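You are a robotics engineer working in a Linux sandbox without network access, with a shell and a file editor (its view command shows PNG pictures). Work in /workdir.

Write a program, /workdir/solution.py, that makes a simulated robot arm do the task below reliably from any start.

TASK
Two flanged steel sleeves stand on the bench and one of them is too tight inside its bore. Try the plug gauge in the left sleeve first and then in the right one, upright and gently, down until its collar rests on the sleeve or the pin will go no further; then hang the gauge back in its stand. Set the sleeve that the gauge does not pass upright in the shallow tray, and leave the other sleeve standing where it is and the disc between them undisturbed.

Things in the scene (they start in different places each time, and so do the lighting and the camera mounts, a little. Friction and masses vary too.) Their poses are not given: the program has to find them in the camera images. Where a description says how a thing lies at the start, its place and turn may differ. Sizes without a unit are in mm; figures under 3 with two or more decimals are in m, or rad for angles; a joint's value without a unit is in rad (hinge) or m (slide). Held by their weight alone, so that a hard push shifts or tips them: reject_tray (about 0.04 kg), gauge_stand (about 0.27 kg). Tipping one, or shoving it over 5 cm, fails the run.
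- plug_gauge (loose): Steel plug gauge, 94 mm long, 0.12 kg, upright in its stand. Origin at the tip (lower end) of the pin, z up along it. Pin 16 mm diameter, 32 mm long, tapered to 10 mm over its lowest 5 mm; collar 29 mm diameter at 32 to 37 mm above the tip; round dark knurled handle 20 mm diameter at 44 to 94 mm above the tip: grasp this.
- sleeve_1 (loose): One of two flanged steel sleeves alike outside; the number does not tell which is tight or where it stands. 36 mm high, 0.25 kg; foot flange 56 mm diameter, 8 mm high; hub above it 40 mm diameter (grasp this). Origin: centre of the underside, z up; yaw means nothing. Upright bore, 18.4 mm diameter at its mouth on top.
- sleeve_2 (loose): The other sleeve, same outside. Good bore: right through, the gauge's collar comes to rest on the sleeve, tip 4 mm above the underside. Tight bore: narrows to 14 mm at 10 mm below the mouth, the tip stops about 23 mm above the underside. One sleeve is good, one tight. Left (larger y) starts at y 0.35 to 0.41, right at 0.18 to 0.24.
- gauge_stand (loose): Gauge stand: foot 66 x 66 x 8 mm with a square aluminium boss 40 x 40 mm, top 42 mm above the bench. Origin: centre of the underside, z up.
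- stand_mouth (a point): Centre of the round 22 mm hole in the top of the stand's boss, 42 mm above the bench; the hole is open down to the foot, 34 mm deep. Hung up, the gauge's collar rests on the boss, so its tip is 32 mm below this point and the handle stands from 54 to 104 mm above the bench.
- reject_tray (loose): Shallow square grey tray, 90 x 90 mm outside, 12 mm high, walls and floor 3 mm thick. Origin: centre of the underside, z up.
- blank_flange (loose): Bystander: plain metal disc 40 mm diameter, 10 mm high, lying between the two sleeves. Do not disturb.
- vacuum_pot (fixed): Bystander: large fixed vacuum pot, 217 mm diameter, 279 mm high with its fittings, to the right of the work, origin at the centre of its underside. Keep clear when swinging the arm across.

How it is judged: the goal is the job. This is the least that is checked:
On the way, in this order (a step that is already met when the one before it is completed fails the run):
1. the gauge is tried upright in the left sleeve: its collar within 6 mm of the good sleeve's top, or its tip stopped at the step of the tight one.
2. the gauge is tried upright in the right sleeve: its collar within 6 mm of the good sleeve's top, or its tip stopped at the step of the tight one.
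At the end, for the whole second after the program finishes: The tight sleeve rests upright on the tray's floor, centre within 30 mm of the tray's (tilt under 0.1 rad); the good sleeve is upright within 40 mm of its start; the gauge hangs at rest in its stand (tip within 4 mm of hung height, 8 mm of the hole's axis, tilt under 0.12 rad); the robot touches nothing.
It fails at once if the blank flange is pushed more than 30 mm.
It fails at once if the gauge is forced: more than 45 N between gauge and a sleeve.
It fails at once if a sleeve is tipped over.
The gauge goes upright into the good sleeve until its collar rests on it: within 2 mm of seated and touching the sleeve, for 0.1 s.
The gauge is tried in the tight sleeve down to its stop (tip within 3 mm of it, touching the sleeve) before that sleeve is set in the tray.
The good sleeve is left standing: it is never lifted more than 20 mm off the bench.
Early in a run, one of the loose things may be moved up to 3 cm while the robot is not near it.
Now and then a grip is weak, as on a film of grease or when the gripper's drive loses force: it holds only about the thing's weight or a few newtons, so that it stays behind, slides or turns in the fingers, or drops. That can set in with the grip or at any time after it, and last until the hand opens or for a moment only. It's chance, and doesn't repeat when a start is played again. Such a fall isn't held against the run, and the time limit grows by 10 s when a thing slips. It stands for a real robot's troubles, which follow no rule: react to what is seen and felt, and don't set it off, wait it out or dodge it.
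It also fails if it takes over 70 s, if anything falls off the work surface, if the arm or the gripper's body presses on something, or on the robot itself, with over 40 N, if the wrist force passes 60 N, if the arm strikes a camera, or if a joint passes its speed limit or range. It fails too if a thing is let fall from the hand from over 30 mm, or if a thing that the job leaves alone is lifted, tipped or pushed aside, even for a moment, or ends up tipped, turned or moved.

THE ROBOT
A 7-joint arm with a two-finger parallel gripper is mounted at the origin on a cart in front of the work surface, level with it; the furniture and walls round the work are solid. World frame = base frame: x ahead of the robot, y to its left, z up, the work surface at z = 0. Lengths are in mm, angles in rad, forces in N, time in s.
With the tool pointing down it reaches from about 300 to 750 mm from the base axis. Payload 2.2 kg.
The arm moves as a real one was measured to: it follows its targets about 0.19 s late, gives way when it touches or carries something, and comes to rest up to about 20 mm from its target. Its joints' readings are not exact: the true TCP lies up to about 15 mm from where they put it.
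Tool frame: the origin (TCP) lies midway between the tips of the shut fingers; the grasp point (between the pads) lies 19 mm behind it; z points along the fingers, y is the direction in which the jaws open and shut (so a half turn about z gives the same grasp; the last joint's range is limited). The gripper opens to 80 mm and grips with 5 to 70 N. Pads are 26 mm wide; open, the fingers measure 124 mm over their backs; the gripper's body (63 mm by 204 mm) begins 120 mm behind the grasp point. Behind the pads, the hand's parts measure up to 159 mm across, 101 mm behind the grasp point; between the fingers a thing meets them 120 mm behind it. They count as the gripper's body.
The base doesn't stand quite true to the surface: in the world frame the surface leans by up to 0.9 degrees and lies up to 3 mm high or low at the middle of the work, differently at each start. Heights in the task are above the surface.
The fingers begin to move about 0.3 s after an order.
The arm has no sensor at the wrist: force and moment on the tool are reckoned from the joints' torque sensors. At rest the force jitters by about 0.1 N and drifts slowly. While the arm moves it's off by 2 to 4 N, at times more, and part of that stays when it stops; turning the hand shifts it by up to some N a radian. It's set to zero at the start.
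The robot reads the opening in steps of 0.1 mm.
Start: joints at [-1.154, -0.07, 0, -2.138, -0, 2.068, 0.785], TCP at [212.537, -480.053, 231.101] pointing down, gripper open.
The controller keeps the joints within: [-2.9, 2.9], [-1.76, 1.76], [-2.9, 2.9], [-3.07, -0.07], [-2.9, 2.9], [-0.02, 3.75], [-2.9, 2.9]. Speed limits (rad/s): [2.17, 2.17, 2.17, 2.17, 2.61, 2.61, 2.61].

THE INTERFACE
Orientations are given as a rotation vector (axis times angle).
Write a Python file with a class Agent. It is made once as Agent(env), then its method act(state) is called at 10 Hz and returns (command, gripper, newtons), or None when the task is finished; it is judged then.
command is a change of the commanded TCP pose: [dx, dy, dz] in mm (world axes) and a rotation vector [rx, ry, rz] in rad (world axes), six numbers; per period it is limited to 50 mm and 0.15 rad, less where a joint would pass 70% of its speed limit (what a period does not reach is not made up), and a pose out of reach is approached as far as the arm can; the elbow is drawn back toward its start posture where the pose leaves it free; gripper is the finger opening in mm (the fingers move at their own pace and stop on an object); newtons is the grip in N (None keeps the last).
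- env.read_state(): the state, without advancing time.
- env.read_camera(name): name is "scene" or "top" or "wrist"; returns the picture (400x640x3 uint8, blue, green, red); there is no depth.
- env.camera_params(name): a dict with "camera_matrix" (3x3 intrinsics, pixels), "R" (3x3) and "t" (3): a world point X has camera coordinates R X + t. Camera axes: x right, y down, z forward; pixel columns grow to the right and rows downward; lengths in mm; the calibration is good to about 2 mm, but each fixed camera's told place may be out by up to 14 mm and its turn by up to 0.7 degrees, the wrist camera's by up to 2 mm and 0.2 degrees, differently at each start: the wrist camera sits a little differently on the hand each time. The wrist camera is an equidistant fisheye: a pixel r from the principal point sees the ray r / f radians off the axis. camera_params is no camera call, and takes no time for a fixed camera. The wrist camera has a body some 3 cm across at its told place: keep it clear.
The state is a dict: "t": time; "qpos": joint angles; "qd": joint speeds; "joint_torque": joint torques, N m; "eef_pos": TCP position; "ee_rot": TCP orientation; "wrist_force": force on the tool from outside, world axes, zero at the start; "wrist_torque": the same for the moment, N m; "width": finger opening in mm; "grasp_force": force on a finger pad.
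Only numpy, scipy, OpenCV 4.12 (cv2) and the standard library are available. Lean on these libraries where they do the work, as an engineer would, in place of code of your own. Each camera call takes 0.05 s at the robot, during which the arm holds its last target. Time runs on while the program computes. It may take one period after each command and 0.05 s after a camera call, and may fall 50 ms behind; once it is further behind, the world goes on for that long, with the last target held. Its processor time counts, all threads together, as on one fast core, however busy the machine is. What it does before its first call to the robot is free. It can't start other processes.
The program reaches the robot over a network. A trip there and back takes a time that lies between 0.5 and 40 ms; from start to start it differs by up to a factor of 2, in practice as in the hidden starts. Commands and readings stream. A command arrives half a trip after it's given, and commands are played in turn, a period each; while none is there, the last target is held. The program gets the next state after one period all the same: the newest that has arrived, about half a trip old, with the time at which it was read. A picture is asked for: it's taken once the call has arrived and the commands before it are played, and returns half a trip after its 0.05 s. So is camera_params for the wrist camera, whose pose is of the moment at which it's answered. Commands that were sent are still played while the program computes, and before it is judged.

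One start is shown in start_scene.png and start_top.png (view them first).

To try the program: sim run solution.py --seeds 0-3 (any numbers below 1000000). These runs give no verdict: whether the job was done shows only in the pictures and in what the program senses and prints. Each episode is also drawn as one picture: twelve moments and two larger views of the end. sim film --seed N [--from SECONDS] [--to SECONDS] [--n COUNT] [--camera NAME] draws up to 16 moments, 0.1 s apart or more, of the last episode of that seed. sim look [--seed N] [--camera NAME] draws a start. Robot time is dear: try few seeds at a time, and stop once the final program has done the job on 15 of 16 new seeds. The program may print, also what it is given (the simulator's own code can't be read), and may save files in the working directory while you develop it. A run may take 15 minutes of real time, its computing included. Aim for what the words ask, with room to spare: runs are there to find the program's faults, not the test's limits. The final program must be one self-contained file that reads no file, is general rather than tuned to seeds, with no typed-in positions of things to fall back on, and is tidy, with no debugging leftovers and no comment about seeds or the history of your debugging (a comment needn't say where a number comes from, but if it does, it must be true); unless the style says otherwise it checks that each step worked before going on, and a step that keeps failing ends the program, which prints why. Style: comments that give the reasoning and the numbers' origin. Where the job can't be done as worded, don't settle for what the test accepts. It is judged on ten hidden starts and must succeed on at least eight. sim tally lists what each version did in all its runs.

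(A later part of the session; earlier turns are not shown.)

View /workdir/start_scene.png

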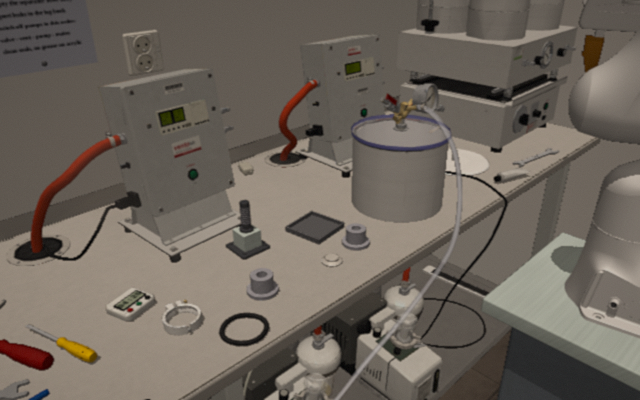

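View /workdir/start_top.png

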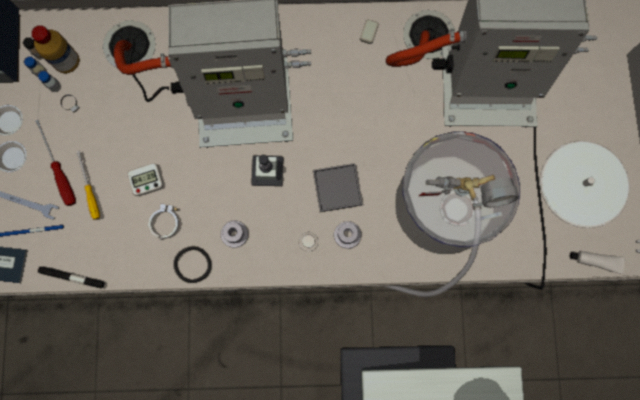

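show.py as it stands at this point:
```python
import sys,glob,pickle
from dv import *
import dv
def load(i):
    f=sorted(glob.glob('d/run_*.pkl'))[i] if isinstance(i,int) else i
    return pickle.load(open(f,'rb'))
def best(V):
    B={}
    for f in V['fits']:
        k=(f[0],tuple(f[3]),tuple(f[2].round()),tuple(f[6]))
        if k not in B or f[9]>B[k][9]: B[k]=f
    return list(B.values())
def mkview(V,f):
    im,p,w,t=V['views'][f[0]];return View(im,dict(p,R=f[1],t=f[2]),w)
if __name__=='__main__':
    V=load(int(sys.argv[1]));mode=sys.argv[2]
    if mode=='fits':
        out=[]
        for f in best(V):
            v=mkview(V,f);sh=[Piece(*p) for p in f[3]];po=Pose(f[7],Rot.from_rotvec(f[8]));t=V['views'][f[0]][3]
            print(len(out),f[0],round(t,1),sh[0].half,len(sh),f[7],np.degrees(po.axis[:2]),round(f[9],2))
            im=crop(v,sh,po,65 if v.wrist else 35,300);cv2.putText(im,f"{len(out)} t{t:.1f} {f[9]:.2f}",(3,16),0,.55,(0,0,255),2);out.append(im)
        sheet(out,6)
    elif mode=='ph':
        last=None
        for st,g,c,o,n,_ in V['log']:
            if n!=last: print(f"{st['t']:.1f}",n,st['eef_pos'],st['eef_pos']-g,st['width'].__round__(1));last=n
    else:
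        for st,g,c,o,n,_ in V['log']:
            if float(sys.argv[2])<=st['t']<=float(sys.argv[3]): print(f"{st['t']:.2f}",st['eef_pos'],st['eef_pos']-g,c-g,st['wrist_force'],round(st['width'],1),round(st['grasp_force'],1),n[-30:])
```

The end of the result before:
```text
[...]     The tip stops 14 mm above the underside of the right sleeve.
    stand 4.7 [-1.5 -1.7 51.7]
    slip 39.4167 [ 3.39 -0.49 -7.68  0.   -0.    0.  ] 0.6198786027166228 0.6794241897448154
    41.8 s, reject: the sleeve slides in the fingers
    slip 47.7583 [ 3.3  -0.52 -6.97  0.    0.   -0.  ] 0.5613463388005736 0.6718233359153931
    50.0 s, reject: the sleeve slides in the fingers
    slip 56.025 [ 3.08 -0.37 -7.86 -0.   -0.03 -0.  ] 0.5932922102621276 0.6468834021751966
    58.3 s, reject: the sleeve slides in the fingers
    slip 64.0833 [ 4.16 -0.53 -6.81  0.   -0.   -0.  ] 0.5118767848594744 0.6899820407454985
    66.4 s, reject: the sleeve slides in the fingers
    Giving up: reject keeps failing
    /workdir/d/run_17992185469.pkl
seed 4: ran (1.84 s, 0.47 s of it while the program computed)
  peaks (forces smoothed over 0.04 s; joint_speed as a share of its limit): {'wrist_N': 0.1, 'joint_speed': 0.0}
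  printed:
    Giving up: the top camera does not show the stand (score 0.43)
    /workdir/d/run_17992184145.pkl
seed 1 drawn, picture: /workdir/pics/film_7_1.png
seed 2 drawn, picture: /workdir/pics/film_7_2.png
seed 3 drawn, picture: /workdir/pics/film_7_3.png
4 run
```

```bash
cd /workdir; sed -i 's/V=load(int(sys.argv\[1\]))/V=load(int(sys.argv[1]) if len(sys.argv[1])<4 else glob.glob("d\/run_*%s.pkl"%sys.argv[1])[0])/' show.py; sed -i 's/tuple(f\[6\]))/tuple(f[6]),round(f[4][1]\/150) if f[0]==0 else 0)/' show.py; python3 show.py 4939 fits; cp m.png m2.png; python3 show.py 4939 7.5 18.5;  python3 show.py 5469 fits; cp m.png m3.png;python3 show.py 4145 fits
```

View /workdir/m2.png

View /workdir/m3.png

View /workdir/m.png

```text
0 0 0 28 3 [395.1 318.8   0. ] [0. 0.] 0.7
1 0 0 28 3 [514.  413.2   0. ] [0. 0.] 0.47
2 0 0 28 3 [476.7 209.1   0. ] [0. 0.] 0.75
3 0 0 33 5 [507.5 404.7   0. ] [0. 0.] 0.75
4 0 0 33 5 [390.9 313.6   0. ] [0. 0.] 0.42
5 0 0 45 2 [604.6 211.1   0. ] [0. 0.] 0.84
6 1 4.3 33 5 [506.  391.2   3.7] [0. 0.] 0.88
7 2 5.0 33 5 [504.8 391.3   3.4] [0. 0.] 0.9
8 2 5.0 14.5 3 [505.1 391.1  13.4] [-0.9  0.3] 0.81
9 3 7.7 14.5 3 [ 0.8  0.7 49.1] [ 0.1 -0. ] 0.48
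10 4 8.7 14.5 3 [ 0.1  0.3 52.9] [ 0.1 -0. ] 0.6
11 4 8.7 14.5 3 [16.3  1.1 82.6] [-7.3 -0. ] 0.43
12 5 10.3 14.5 3 [-0.   0.6 52.9] [ 0.1 -0. ] 0.6
13 5 10.3 14.5 3 [ 4.9 -0.1 39.2] [ 0.6 -0. ] 0.78
14 5 10.3 28 3 [393.2 307.9   4.2] [0. 0.] 0.78
15 6 12.8 14.5 3 [ 5.  -0.4 38.9] [ 0.6 -0. ] 0.78
16 7 15.3 14.5 3 [ 0.6 -1.1 50.6] [ 0.1 -0. ] 0.61
17 8 16.1 14.5 3 [ 0.1 -1.  52.8] [ 0.1 -0. ] 0.51
18 8 16.1 14.5 3 [15.3 -0.9 79.9] [-7.7  0. ] 0.55
19 9 17.8 14.5 3 [14.9 -0.7 81. ] [-7.7  0. ] 0.38
20 9 17.8 14.5 3 [  4.4  -0.5 114.1] [-1.2 -0. ] 0.53
21 10 23.0 14.5 3 [387.7 306.8  32.8] [2.9 2.8] 0.6
22 11 27.5 14.5 3 [392.8 307.4  32.8] [-1.7  2.2] 0.54
7.58 [504.5 389.6  62.3] [ 0.2 -1.7 -1.1] [0.4 2.8 7.5] [-3.2  0.6  0.2] 19.2 2.0 p_gauge/grasp/set_fingers/hold
7.67 [503.9 390.6  62.4] [-0.5 -0.7 -1. ] [1.  1.3 7.8] [-2.7  0.4 -1.4] 17.1 40.0 p_gauge/grasp/set_fingers/hold
7.78 [503.4 391.   62.3] [-0.9 -0.3 -3. ] [-3.1 -0.4 11.9] [-2.7  0.4 -1.2] 17.1 40.0 insert/draw_gauge/rise_to/move
7.93 [503.9 390.5  62.4] [-0.5 -0.8 -8.1] [-3.5  1.8 12.2] [-3.4  0.1 -1. ] 17.1 40.0 insert/draw_gauge/rise_to/move
8.03 [503.8 390.8  62.8] [ -0.6  -0.5 -14.9] [-3.2  1.4 12. ] [-3.2  0.1 -2. ] 17.1 40.0 insert/draw_gauge/rise_to/move
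8.13 [503.7 392.   65. ] [ -0.6   0.7 -20.9] [-3.1  0.2 11.7] [-3.   0.3 -1.8] 17.1 40.0 insert/draw_gauge/rise_to/move
8.23 [504.1 392.4  69.8] [ -0.2   1.1 -24.4] [-3.4  0.2 11.8] [-3.6  0.2 -2.1] 17.1 40.0 insert/draw_gauge/rise_to/move
8.33 [504.5 392.1  76.7] [  0.2   0.8 -24.7] [-3.6  0.4 11.8] [-3.   0.1 -2.4] 17.1 40.0 insert/draw_gauge/rise_to/move
8.43 [504.5 392.   85.1] [  0.2   0.7 -21.4] [-3.3 -0.2 11.5] [-2.  -0.1 -2.2] 17.1 40.0 insert/draw_gauge/rise_to/move
8.53 [504.2 392.3  94. ] [ -0.1   1.  -14.5] [-2.4 -2.5 10.8] [-2.5 -0.  -1.7] 17.1 40.0 insert/draw_gauge/rise_to/move
8.63 [503.8 392.4 102. ] [-0.5  1.1 -6.4] [2.2 0.3 5.1] [-2.9 -0.8 -1.5] 17.1 40.0 _sleeve/insert/draw_gauge/hold
8.73 [503.9 391.6 107.7] [-0.4  0.3 -0.8] [1.6 1.9 5.1] [-3.1 -0.6 -2.1] 17.1 40.0 _sleeve/insert/draw_gauge/hold
8.83 [505.  391.  109.6] [2.8 2.2 1.1] [-2.2  1.8  8. ] [-2.3 -0.9 -1.3] 17.1 40.0 eve/insert/look_at/travel/move
9.12 [505.2 390.6 109.4] [8.7 8.6 0.9] [-2.1  1.6  7.6] [-2.1 -0.3 -1.8] 17.1 40.0 eve/insert/look_at/travel/move
9.22 [504.2 391.3 109.1] [16.2 19.5  0.6] [-0.7  0.1  7.8] [-2.  -0.6 -2. ] 17.1 40.0 eve/insert/look_at/travel/move
9.32 [501.4 390.4 107.9] [24.  31.3 -0.6] [-0.3 -1.   8.9] [-2.1 -0.1 -1.9] 17.1 40.0 eve/insert/look_at/travel/move
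9.42 [497.6 385.  106.4] [32.  40.1 -2.1] [-1.9 -1.6  9.9] [-2.4  0.4 -1.5] 17.1 40.0 eve/insert/look_at/travel/move
9.52 [492.1 375.5 105.5] [38.6 45.1 -3.1] [-3.3 -1.9 10.2] [-2.6 -0.3 -1.4] 17.1 40.0 eve/insert/look_at/travel/move
9.62 [483.3 363.5 105.7] [41.6 47.2 -2.9] [-3.4 -2.6  9.8] [-3.   0.8 -0.8] 17.1 40.0 eve/insert/look_at/travel/move
9.72 [471.6 349.7 107. ] [40.4 46.1 -1.6] [-3.  -2.6  8.8] [-1.9  0.8 -0.3] 17.1 40.0 eve/insert/look_at/travel/move
9.82 [458.7 334.5 108.5] [36.1 41.1 -0.1] [-2.4 -2.   8. ] [-3.5  0.7 -1.5] 17.1 40.0 eve/insert/look_at/travel/move
9.92 [446.1 319.1 109.6] [29.3 32.5  0.9] [-1.8 -1.1  7.6] [-3.1 -0.6 -2.8] 17.1 40.0 eve/insert/look_at/travel/move
10.02 [434.5 305.2 109.9] [19.7 21.1  1.3] [-1.2 -0.6  7.5] [-3.4 -0.2 -1.4] 17.1 40.0 eve/insert/look_at/travel/move
10.12 [424.6 294.2 109.9] [ 9.8 10.2  1.2] [0.4 1.  5.6] [-2.3 -0.7 -2.6] 17.1 40.0 eve/insert/look_at/settle/hold
10.22 [417.5 287.  110.1] [2.8 3.  1.4] [1.9 1.7 4.6] [-2.7 -0.7 -1.9] 17.1 40.0 eve/insert/look_at/settle/hold
10.32 [413.7 284.  110.5] [-1.1 -0.   1.8] [2.9 1.7 4.1] [-2.9 -0.5 -2.3] 17.1 40.0 eve/insert/look_at/settle/hold
10.42 [413.4 283.8 110.5] [-0.4 -1.3  2.9] [ 1.7 -0.2  5.6] [-1.9  0.1 -2. ] 17.1 40.0 t/try_sleeve/insert/align/move
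10.72 [413.4 283.8 110.5] [ 2.1 -4.2  5.8] [-0.1 14.5 -6.1] [-2.   0.1 -2.3] 17.1 40.0 t/try_sleeve/insert/align/move
10.82 [413.4 283.8 110.5] [ 5.6 -8.1  9.8] [1.8 0.2 4.9] [-2.1 -0.1 -2.4] 17.1 40.0 t/try_sleeve/insert/align/move
10.92 [413.7 286.7 108.8] [ 9.7 -9.5 12.5] [-1.2 11.6 -5.1] [-1.3 -0.8 -1.3] 17.1 40.0 t/try_sleeve/insert/align/move
11.02 [410.8 289.1 104.5] [ 10.3 -11.1  12.1] [ 1.8 -0.6  6.6] [-2.3 -1.6 -1.9] 17.1 40.0 t/try_sleeve/insert/align/move
11.12 [407.5 292.  100.5] [  9.5 -11.1  11. ] [-0.6 12.8 -4.3] [-1.8 -0.7 -0.6] 17.1 40.0 t/try_sleeve/insert/align/move
11.22 [402.8 295.9  96.1] [ 5.9 -8.3  7.8] [ 2.9 -0.8  6.3] [-2.7  0.1 -1.1] 17.1 40.0 t/try_sleeve/insert/align/move
11.32 [400.1 300.5  93.1] [ 3.2 -3.7  4.7] [ 0.1  4.7 -0.2] [-2.6 -0.7  0.1] 17.1 40.0 leeve/insert/align/settle/hold
11.42 [397.3 303.8  89.9] [ 0.3 -0.4  1.5] [ 4.  -6.9 10.6] [-3.2  0.1 -0.7] 17.1 40.0 leeve/insert/align/settle/hold
11.52 [396.5 304.1  89. ] [-0.5 -0.1  0.6] [ 1.3  7.9 -0.8] [-3.  -0.8 -0.8] 17.1 40.0 leeve/insert/align/settle/hold
11.62 [396.6 303.9  88.9] [-0.4 -0.3  2.9] [ 5.1 -4.9  6.1] [-3.2 -0.6 -0.8] 17.1 40.0 y_sleeve/insert/lower_to_touch
11.72 [396.7 303.9  88.9] [-0.2 -0.3  5.3] [ 2.6  8.2 -5.1] [-2.8 -0.6 -0.5] 17.1 40.0 y_sleeve/insert/lower_to_touch
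11.82 [396.9 303.8  88.8] [-0.1 -0.4  7.7] [ 4.9 -4.6  6.1] [-2.6 -0.8 -0.4] 17.1 40.0 y_sleeve/insert/lower_to_touch
11.92 [397.7 304.4  87.5] [0.8 0.2 8.8] [ 1.6  8.  -4.8] [-2.4 -0.6  0.5] 17.1 40.0 y_sleeve/insert/lower_to_touch
12.02 [397.2 303.8  84.3] [ 0.3 -0.4  8. ] [ 5.  -4.3  6.2] [-2.7 -0.8 -0.5] 17.1 40.0 y_sleeve/insert/lower_to_touch
12.12 [397.  304.   82.2] [ 0.1 -0.2  8.2] [ 2.3  8.1 -4.8] [-2.7  0.2  0.2] 17.1 40.0 y_sleeve/insert/lower_to_touch
12.22 [396.2 303.9  79.5] [-0.7 -0.3  7.9] [ 6.1 -4.6  6.2] [-2.1  0.1 -0.7] 17.1 40.0 y_sleeve/insert/lower_to_touch
12.32 [396.7 304.2  77.4] [-0.3  0.   8.2] [ 2.3  8.1 -4.7] [-2.  -0.3 -0.4] 17.1 40.0 y_sleeve/insert/lower_to_touch
12.42 [396.4 303.6  74.3] [-0.5 -0.6  7.5] [3.4 1.4 0.5] [-1.7  0.7 -0. ] 17.1 40.0 y_sleeve/insert/lower_to_touch
12.52 [396.8 304.   72.5] [-0.1 -0.2  8.1] [4.2 1.8 0.8] [-2.9 -1.   2.3] 17.1 40.0 y_sleeve/insert/lower_to_touch
12.62 [397.  304.3  71.9] [0.  0.1 9. ] [1.  0.1 5.4] [-3.9 -1.9  6.7] 17.1 40.0 eve/insert/lower_to_touch/hold
12.72 [397.  304.3  71.9] [0.1 0.1 9. ] [1.  0.1 5.4] [-4.1 -1.7  6.6] 17.1 40.0 eve/insert/lower_to_touch/hold
12.82 [397.  304.3  71.9] [0.1 0.1 9. ] [1.  0.1 5.4] [-4.2 -1.8  6.6] 17.1 40.0 eve/insert/lower_to_touch/hold
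12.92 [397.  304.3  71.9] [0. 0. 0.] [1.1 0.1 5.7] [-4.2 -1.8  6.6] 17.1 40.0 gauge/release/set_fingers/hold
13.07 [397.  304.3  71.9] [-0. -0.  0.] [1.  0.1 5.4] [-4.1 -1.9  6.8] 17.1 40.0 gauge/release/set_fingers/hold
13.18 [397.  304.3  72.2] [-0.  -0.   0.3] [1.4 0.3 4.8] [-3.4 -1.2  2.2] 17.1 40.0 gauge/release/set_fingers/hold
13.28 [397.  304.3  72.4] [-0.  -0.1  0.5] [1.4 0.5 4.7] [-3.2 -0.7  1.1] 17.1 40.0 gauge/release/set_fingers/hold
13.38 [397.1 304.1  72.4] [ 0.1 -0.2  0.5] [1.1 0.6 4.6] [-2.8 -0.9  0.2] 22.6 0.0 gauge/release/set_fingers/hold
13.47 [397.3 303.9  72.4] [ 0.3 -0.5  0.5] [1.1 1.  4.6] [-2.8 -0.9  0.2] 32.0 0.0 gauge/release/set_fingers/hold
13.57 [397.4 303.8  72.4] [ 0.4 -0.6  0.5] [0.9 1.  4.6] [-2.9 -0.8  0.3] 41.6 0.0 gauge/release/set_fingers/hold
13.68 [397.3 303.9  72.4] [ 0.2 -0.5  0.5] [1.  1.1 4.5] [-2.6 -0.7  0.3] 44.6 0.0 gauge/release/set_fingers/hold
13.78 [397.1 304.2  72.4] [ 0.7 -0.7 -1.2] [ -4.6 -10.6  13.9] [-2.5 -0.6  0.1] 45.0 0.0 w_gauge/grasp_gauge/align/move
13.88 [397.  304.3  72.4] [ 1.9 -1.8 -5. ] [-8.8  2.2  2.7] [-2.5 -0.8 -0. ] 45.0 0.0 w_gauge/grasp_gauge/align/move
13.97 [394.8 302.1  72.7] [ 1.  -5.3 -8.4] [-3.1 -8.  13.2] [-2.5 -0.4 -1.1] 45.0 0.0 w_gauge/grasp_gauge/align/move
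14.07 [393.3 303.   74.7] [ 0.1 -5.  -8.1] [-4.8  3.3  2.2] [-2.6 -0.6 -1. ] 45.0 0.0 w_gauge/grasp_gauge/align/move
14.18 [392.  305.9  77.4] [-1.2 -2.  -5.4] [ 6.3 -5.1  9.3] [-2.1 -0.  -1.1] 45.0 0.0 /grasp_gauge/align/settle/hold
14.28 [391.9 308.5  81.1] [-1.3  0.5 -1.6] [ 2.6  5.7 -1.1] [-2.5  0.  -1.1] 45.0 0.0 /grasp_gauge/align/settle/hold
14.38 [392.3 309.5  83. ] [-0.9  1.6  0.2] [ 4.1 -7.2  9.8] [-2.5  0.7 -0.5] 45.0 0.0 /grasp_gauge/align/settle/hold
14.47 [393.7 308.6  83.4] [0.6 0.7 0.6] [-0.5  6.1 -1.3] [-1.9  0.4 -0.8] 45.0 0.0 /grasp_gauge/align/settle/hold
14.57 [394.4 307.9  83.4] [ 1.2 -0.   0.6] [-0.1  1.6  4.1] [-2.5  0.9 -0.3] 45.0 0.0 p_gauge/grasp/set_fingers/hold
14.68 [394.5 307.8  83.4] [ 1.3 -0.2  0.6] [0.9 0.6 4.1] [-2.1  1.  -0.4] 45.0 0.0 p_gauge/grasp/set_fingers/hold
14.78 [393.9 308.5  83.4] [0.7 0.6 0.6] [ 1.3 -0.1  3.9] [-2.4  1.3 -0.6] 45.0 0.0 p_gauge/grasp/set_fingers/hold
14.88 [393.8 308.6  83.3] [0.6 0.7 0.6] [ 1.1 -0.1  3.9] [-2.3  0.9 -0.7] 45.0 0.0 p_gauge/grasp/set_fingers/hold
14.97 [393.8 308.6  83.4] [0.6 0.7 0.6] [ 0.9 -0.1  3.9] [-2.3  0.9 -0.6] 39.5 0.0 p_gauge/grasp/set_fingers/hold
15.07 [393.9 308.5  83.4] [0.7 0.5 0.6] [ 0.7 -0.   3.7] [-2.5  1.2 -0.6] 30.1 0.0 p_gauge/grasp/set_fingers/hold
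15.18 [393.9 308.4  83.4] [0.8 0.5 0.6] [0.5 0.  3.7] [-2.6  1.2 -0.6] 20.2 0.0 p_gauge/grasp/set_fingers/hold
15.28 [393.9 308.4  83.4] [0.8 0.4 0.6] [ 0.5 -0.2  3.7] [-3.2  0.6 -0.1] 16.9 40.0 p_gauge/grasp/set_fingers/hold
15.38 [393.9 308.4  83.3] [ 0.8  0.4 -1.9] [-2.2 -1.6  8.5] [-3.2  0.7 -0.1] 16.9 40.0 insert/draw_gauge/rise_to/move
15.53 [394.  308.4  83.4] [ 0.8  0.4 -8.1] [-2.4 -0.8  8.5] [-3.3  0.7  0. ] 16.9 40.0 insert/draw_gauge/rise_to/move
15.63 [393.6 308.1  83.4] [  0.5   0.2 -16.2] [-2.3 -0.3  8.6] [-2.2  1.7 -1.4] 16.9 40.0 insert/draw_gauge/rise_to/move
15.73 [393.2 307.8  84.9] [  0.   -0.2 -22.8] [-2.   0.2  9.5] [-2.3  1.  -2.1] 16.9 40.0 insert/draw_gauge/rise_to/move
15.83 [393.  307.5  89. ] [ -0.2  -0.4 -24.9] [-2.1 -0.1 10.5] [-2.7  1.8 -2.7] 16.9 40.0 insert/draw_gauge/rise_to/move
15.93 [393.2 307.6  96. ] [ -0.   -0.4 -20.4] [-2.3 -1.  10.7] [-3.2  1.7 -1.7] 16.9 40.0 insert/draw_gauge/rise_to/move
16.03 [393.5 307.7 104.7] [  0.3  -0.3 -11.8] [0.1 0.4 5.6] [-3.5  1.  -0.1] 16.9 40.0 _sleeve/insert/draw_gauge/hold
16.13 [393.6 307.7 112.7] [ 0.4 -0.3 -3.7] [0.3 0.9 3.8] [-3.5  0.8 -0.6] 16.9 40.0 _sleeve/insert/draw_gauge/hold
16.23 [394.8 308.6 117.6] [1.7 0.7 3.6] [ 3.5  2.2 -0.9] [-2.1 -0.1 -0.2] 16.9 40.0 sert/draw_gauge/lower_to_touch
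16.51 [394.5 308.3 117.7] [1.3 0.4 6.1] [ 3.5  2.2 -1. ] [-1.9  0.3 -1.3] 16.9 40.0 sert/draw_gauge/lower_to_touch
16.61 [394.1 307.9 117. ] [ 0.9 -0.1  7.8] [ 3.4  2.1 -1.1] [-2.4  0.8 -0.8] 16.9 40.0 sert/draw_gauge/lower_to_touch
16.71 [393.2 306.8 114.6] [ 0.  -1.1  7.8] [ 3.4  2.1 -1.1] [-2.2  0.1 -1.1] 16.9 40.0 sert/draw_gauge/lower_to_touch
16.81 [392.9 306.3 111.5] [-0.2 -1.6  7.1] [ 3.3  2.1 -1.1] [-2.4 -0.4 -1.3] 16.9 40.0 sert/draw_gauge/lower_to_touch
16.91 [393.1 306.4 108.3] [-0.1 -1.5  6.3] [ 3.3  2.  -1.1] [-2.7 -0.7 -0.7] 16.9 40.0 sert/draw_gauge/lower_to_touch
17.01 [393.  306.5 105.4] [-0.2 -1.5  5.8] [ 3.3  2.  -1.1] [-2.5 -0.3 -1.6] 16.9 40.0 sert/draw_gauge/lower_to_touch
17.11 [392.8 306.4 102.9] [-0.4 -1.6  5.7] [ 3.3  1.9 -1. ] [-2.7 -0.2 -1.5] 16.9 40.0 sert/draw_gauge/lower_to_touch
17.21 [392.7 306.3 100.7] [-0.5 -1.6  5.9] [ 3.3  1.9 -1. ] [-3.1 -0.  -1.8] 16.9 40.0 sert/draw_gauge/lower_to_touch
17.31 [392.7 306.4  98.5] [-0.5 -1.6  6.1] [ 3.3  1.9 -1. ] [-3.  -0.1 -1.8] 16.9 40.0 sert/draw_gauge/lower_to_touch
17.41 [392.8 306.4  96.2] [-0.4 -1.6  6.2] [ 3.3  1.8 -1. ] [-3.2  0.1 -1.8] 16.9 40.0 sert/draw_gauge/lower_to_touch
17.51 [392.7 306.4  93.8] [-0.5 -1.6  6.2] [ 3.3  1.8 -1. ] [-2.6 -0.1 -2.3] 16.9 40.0 sert/draw_gauge/lower_to_touch
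17.61 [393.  306.7  91.6] [-0.2 -1.3  6.4] [ 3.3  1.8 -1. ] [-2.6 -0.  -1.8] 16.9 40.0 sert/draw_gauge/lower_to_touch
17.71 [393.  306.9  89.4] [-0.2 -1.1  6.6] [ 3.2  1.8 -1. ] [-2.4 -0.2 -1.8] 16.9 40.0 sert/draw_gauge/lower_to_touch
17.81 [393. 307.  87.] [-0.2 -1.   6.6] [ 3.2  1.7 -1. ] [-3.1  0.4 -1.5] 16.9 40.0 sert/draw_gauge/lower_to_touch
17.91 [393.1 307.1  84.7] [0. 0. 0.] [-0.9 -1.6  6.9] [-3.   0.5 -0.9] 16.9 40.0 gauge/release/set_fingers/hold
18.23 [393.7 308.   83. ] [ 0.6  0.9 -1.7] [-0.9 -1.5  6.9] [-3.6 -0.3  3.6] 16.9 40.0 gauge/release/set_fingers/hold
18.32 [393.8 308.   83.2] [ 0.6  0.9 -1.5] [-1.  -1.5  6.6] [-3.6  0.3  0.5] 16.9 40.0 gauge/release/set_fingers/hold
18.43 [393.8 307.9  83.5] [ 0.6  0.8 -1.2] [-1.  -1.6  6.7] [-3.5  0.5 -0.5] 16.9 40.0 gauge/release/set_fingers/hold
0 0 0 28 3 [366.9 392.5   0. ] [0. 0.] 0.65
1 0 0 28 3 [377.1 222.9   0. ] [0. 0.] 0.66
2 0 0 28 3 [559.3 237.    0. ] [0. 0.] 0.58
3 0 0 33 5 [551.2 234.8   0. ] [0. 0.] 0.81
4 0 0 45 2 [502.4 426.5   0. ] [0. 0.] 0.82
5 1 4.7 33 5 [558.  234.9  -2.3] [0. 0.] 0.85
6 2 5.2 33 5 [558.2 234.3  -2.2] [0. 0.] 0.83
7 2 5.2 14.5 3 [557.3 233.9   7.8] [0.6 0.6] 0.64
8 3 7.9 14.5 3 [ 2.5 -1.4 48.9] [0.2 0. ] 0.77
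9 4 9.0 14.5 3 [ 1.1 -1.7 54.2] [0.2 0. ] 0.64
10 4 9.0 14.5 3 [ 2.5 -1.2 40.7] [ 2.7 -0. ] 0.57
11 5 10.9 14.5 3 [-0.1 -1.3 50.3] [0.2 0. ] 0.05
12 5 10.9 14.5 3 [ 1.  -1.8 59.6] [0.7 0. ] 0.86
13 5 10.9 28 3 [375.2 396.4  -2.9] [0. 0.] 0.56
14 6 15.0 14.5 3 [ 1.3 -1.8 58.6] [0.7 0. ] 0.86
15 7 17.3 14.5 3 [-0.  -1.7 51.7] [0.3 0. ] 0.8
16 8 18.3 14.5 3 [-0.2 -1.8 52.4] [0.3 0. ] 0.82
17 9 20.0 14.5 3 [-0.1 -1.8 52.3] [0.3 0. ] 0.82
18 9 20.0 28 3 [360.3 228.   -2.7] [0. 0.] 0.46
19 10 23.3 14.5 3 [-0.1 -1.9 52. ] [0.3 0. ] 0.82
20 11 24.1 14.5 3 [-0.1 -1.9 52.1] [0.3 0. ] 0.82
21 12 25.9 14.5 3 [-0.2 -1.9 52.5] [0.3 0. ] 0.66
22 12 25.9 33 3 [557.8 234.7  -1.8] [0. 0.] 0.89
23 13 29.8 14.5 3 [-0.2 -1.9 52.4] [0.3 0. ] 0.82
24 14 32.0 14.5 3 [557.6 235.1   8. ] [-1.2  0.4] 0.82
25 15 33.6 45 2 [514.9 427.4  -2.3] [0. 0.] 0.75
26 16 35.4 28 3 [359.3 227.1 -11.8] [0. 0.] 0.56
27 17 38.5 28 3 [ 2.2 -1.  14.2] [-0.1  0. ] 0.47
28 18 39.3 28 3 [ 3.4 -1.2  9.1] [-0.1  0. ] 0.62
29 18 39.3 28 3 [ 4.2 -1.4  6.5] [-0.1  0. ] 0.68
30 19 43.8 28 3 [364.9 232.4 -11.4] [0. 0.] 0.57
31 20 46.8 28 3 [ 1.7 -0.9 13.9] [0. 0.] 0.49
32 21 47.6 28 3 [ 2.4 -1.  10.6] [0. 0.] 0.56
33 21 47.6 28 3 [ 3.6 -1.4  7. ] [-0.1  0. ] 0.67
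34 22 52.0 28 3 [370.7 237.5 -11.1] [0. 0.] 0.59
35 23 55.1 28 3 [ 1.7 -0.9 13.9] [0. 0.] 0.49
36 24 55.9 28 3 [ 2.8 -1.2  9.6] [0. 0.] 0.59
37 24 55.9 28 3 [ 3.3 -1.3  6.1] [1.5 0. ] 0.65
38 25 60.3 28 3 [376.4 242.6 -10.9] [0. 0.] 0.57
39 26 63.1 28 3 [ 1.9 -0.9 13.1] [ 0.1 -0. ] 0.5
40 27 63.9 28 3 [ 2.  -0.8 12. ] [ 0.1 -0. ] 0.51
41 27 63.9 28 3 [ 4.  -1.4  6.3] [0.1 0. ] 0.69
0 0 0 28 3 [478.2 386.7   0. ] [0. 0.] 0.74
1 0 0 28 3 [354.6 232.1   0. ] [0. 0.] 0.72
2 0 0 33 5 [344.3 233.2   0. ] [0. 0.] 0.43
```

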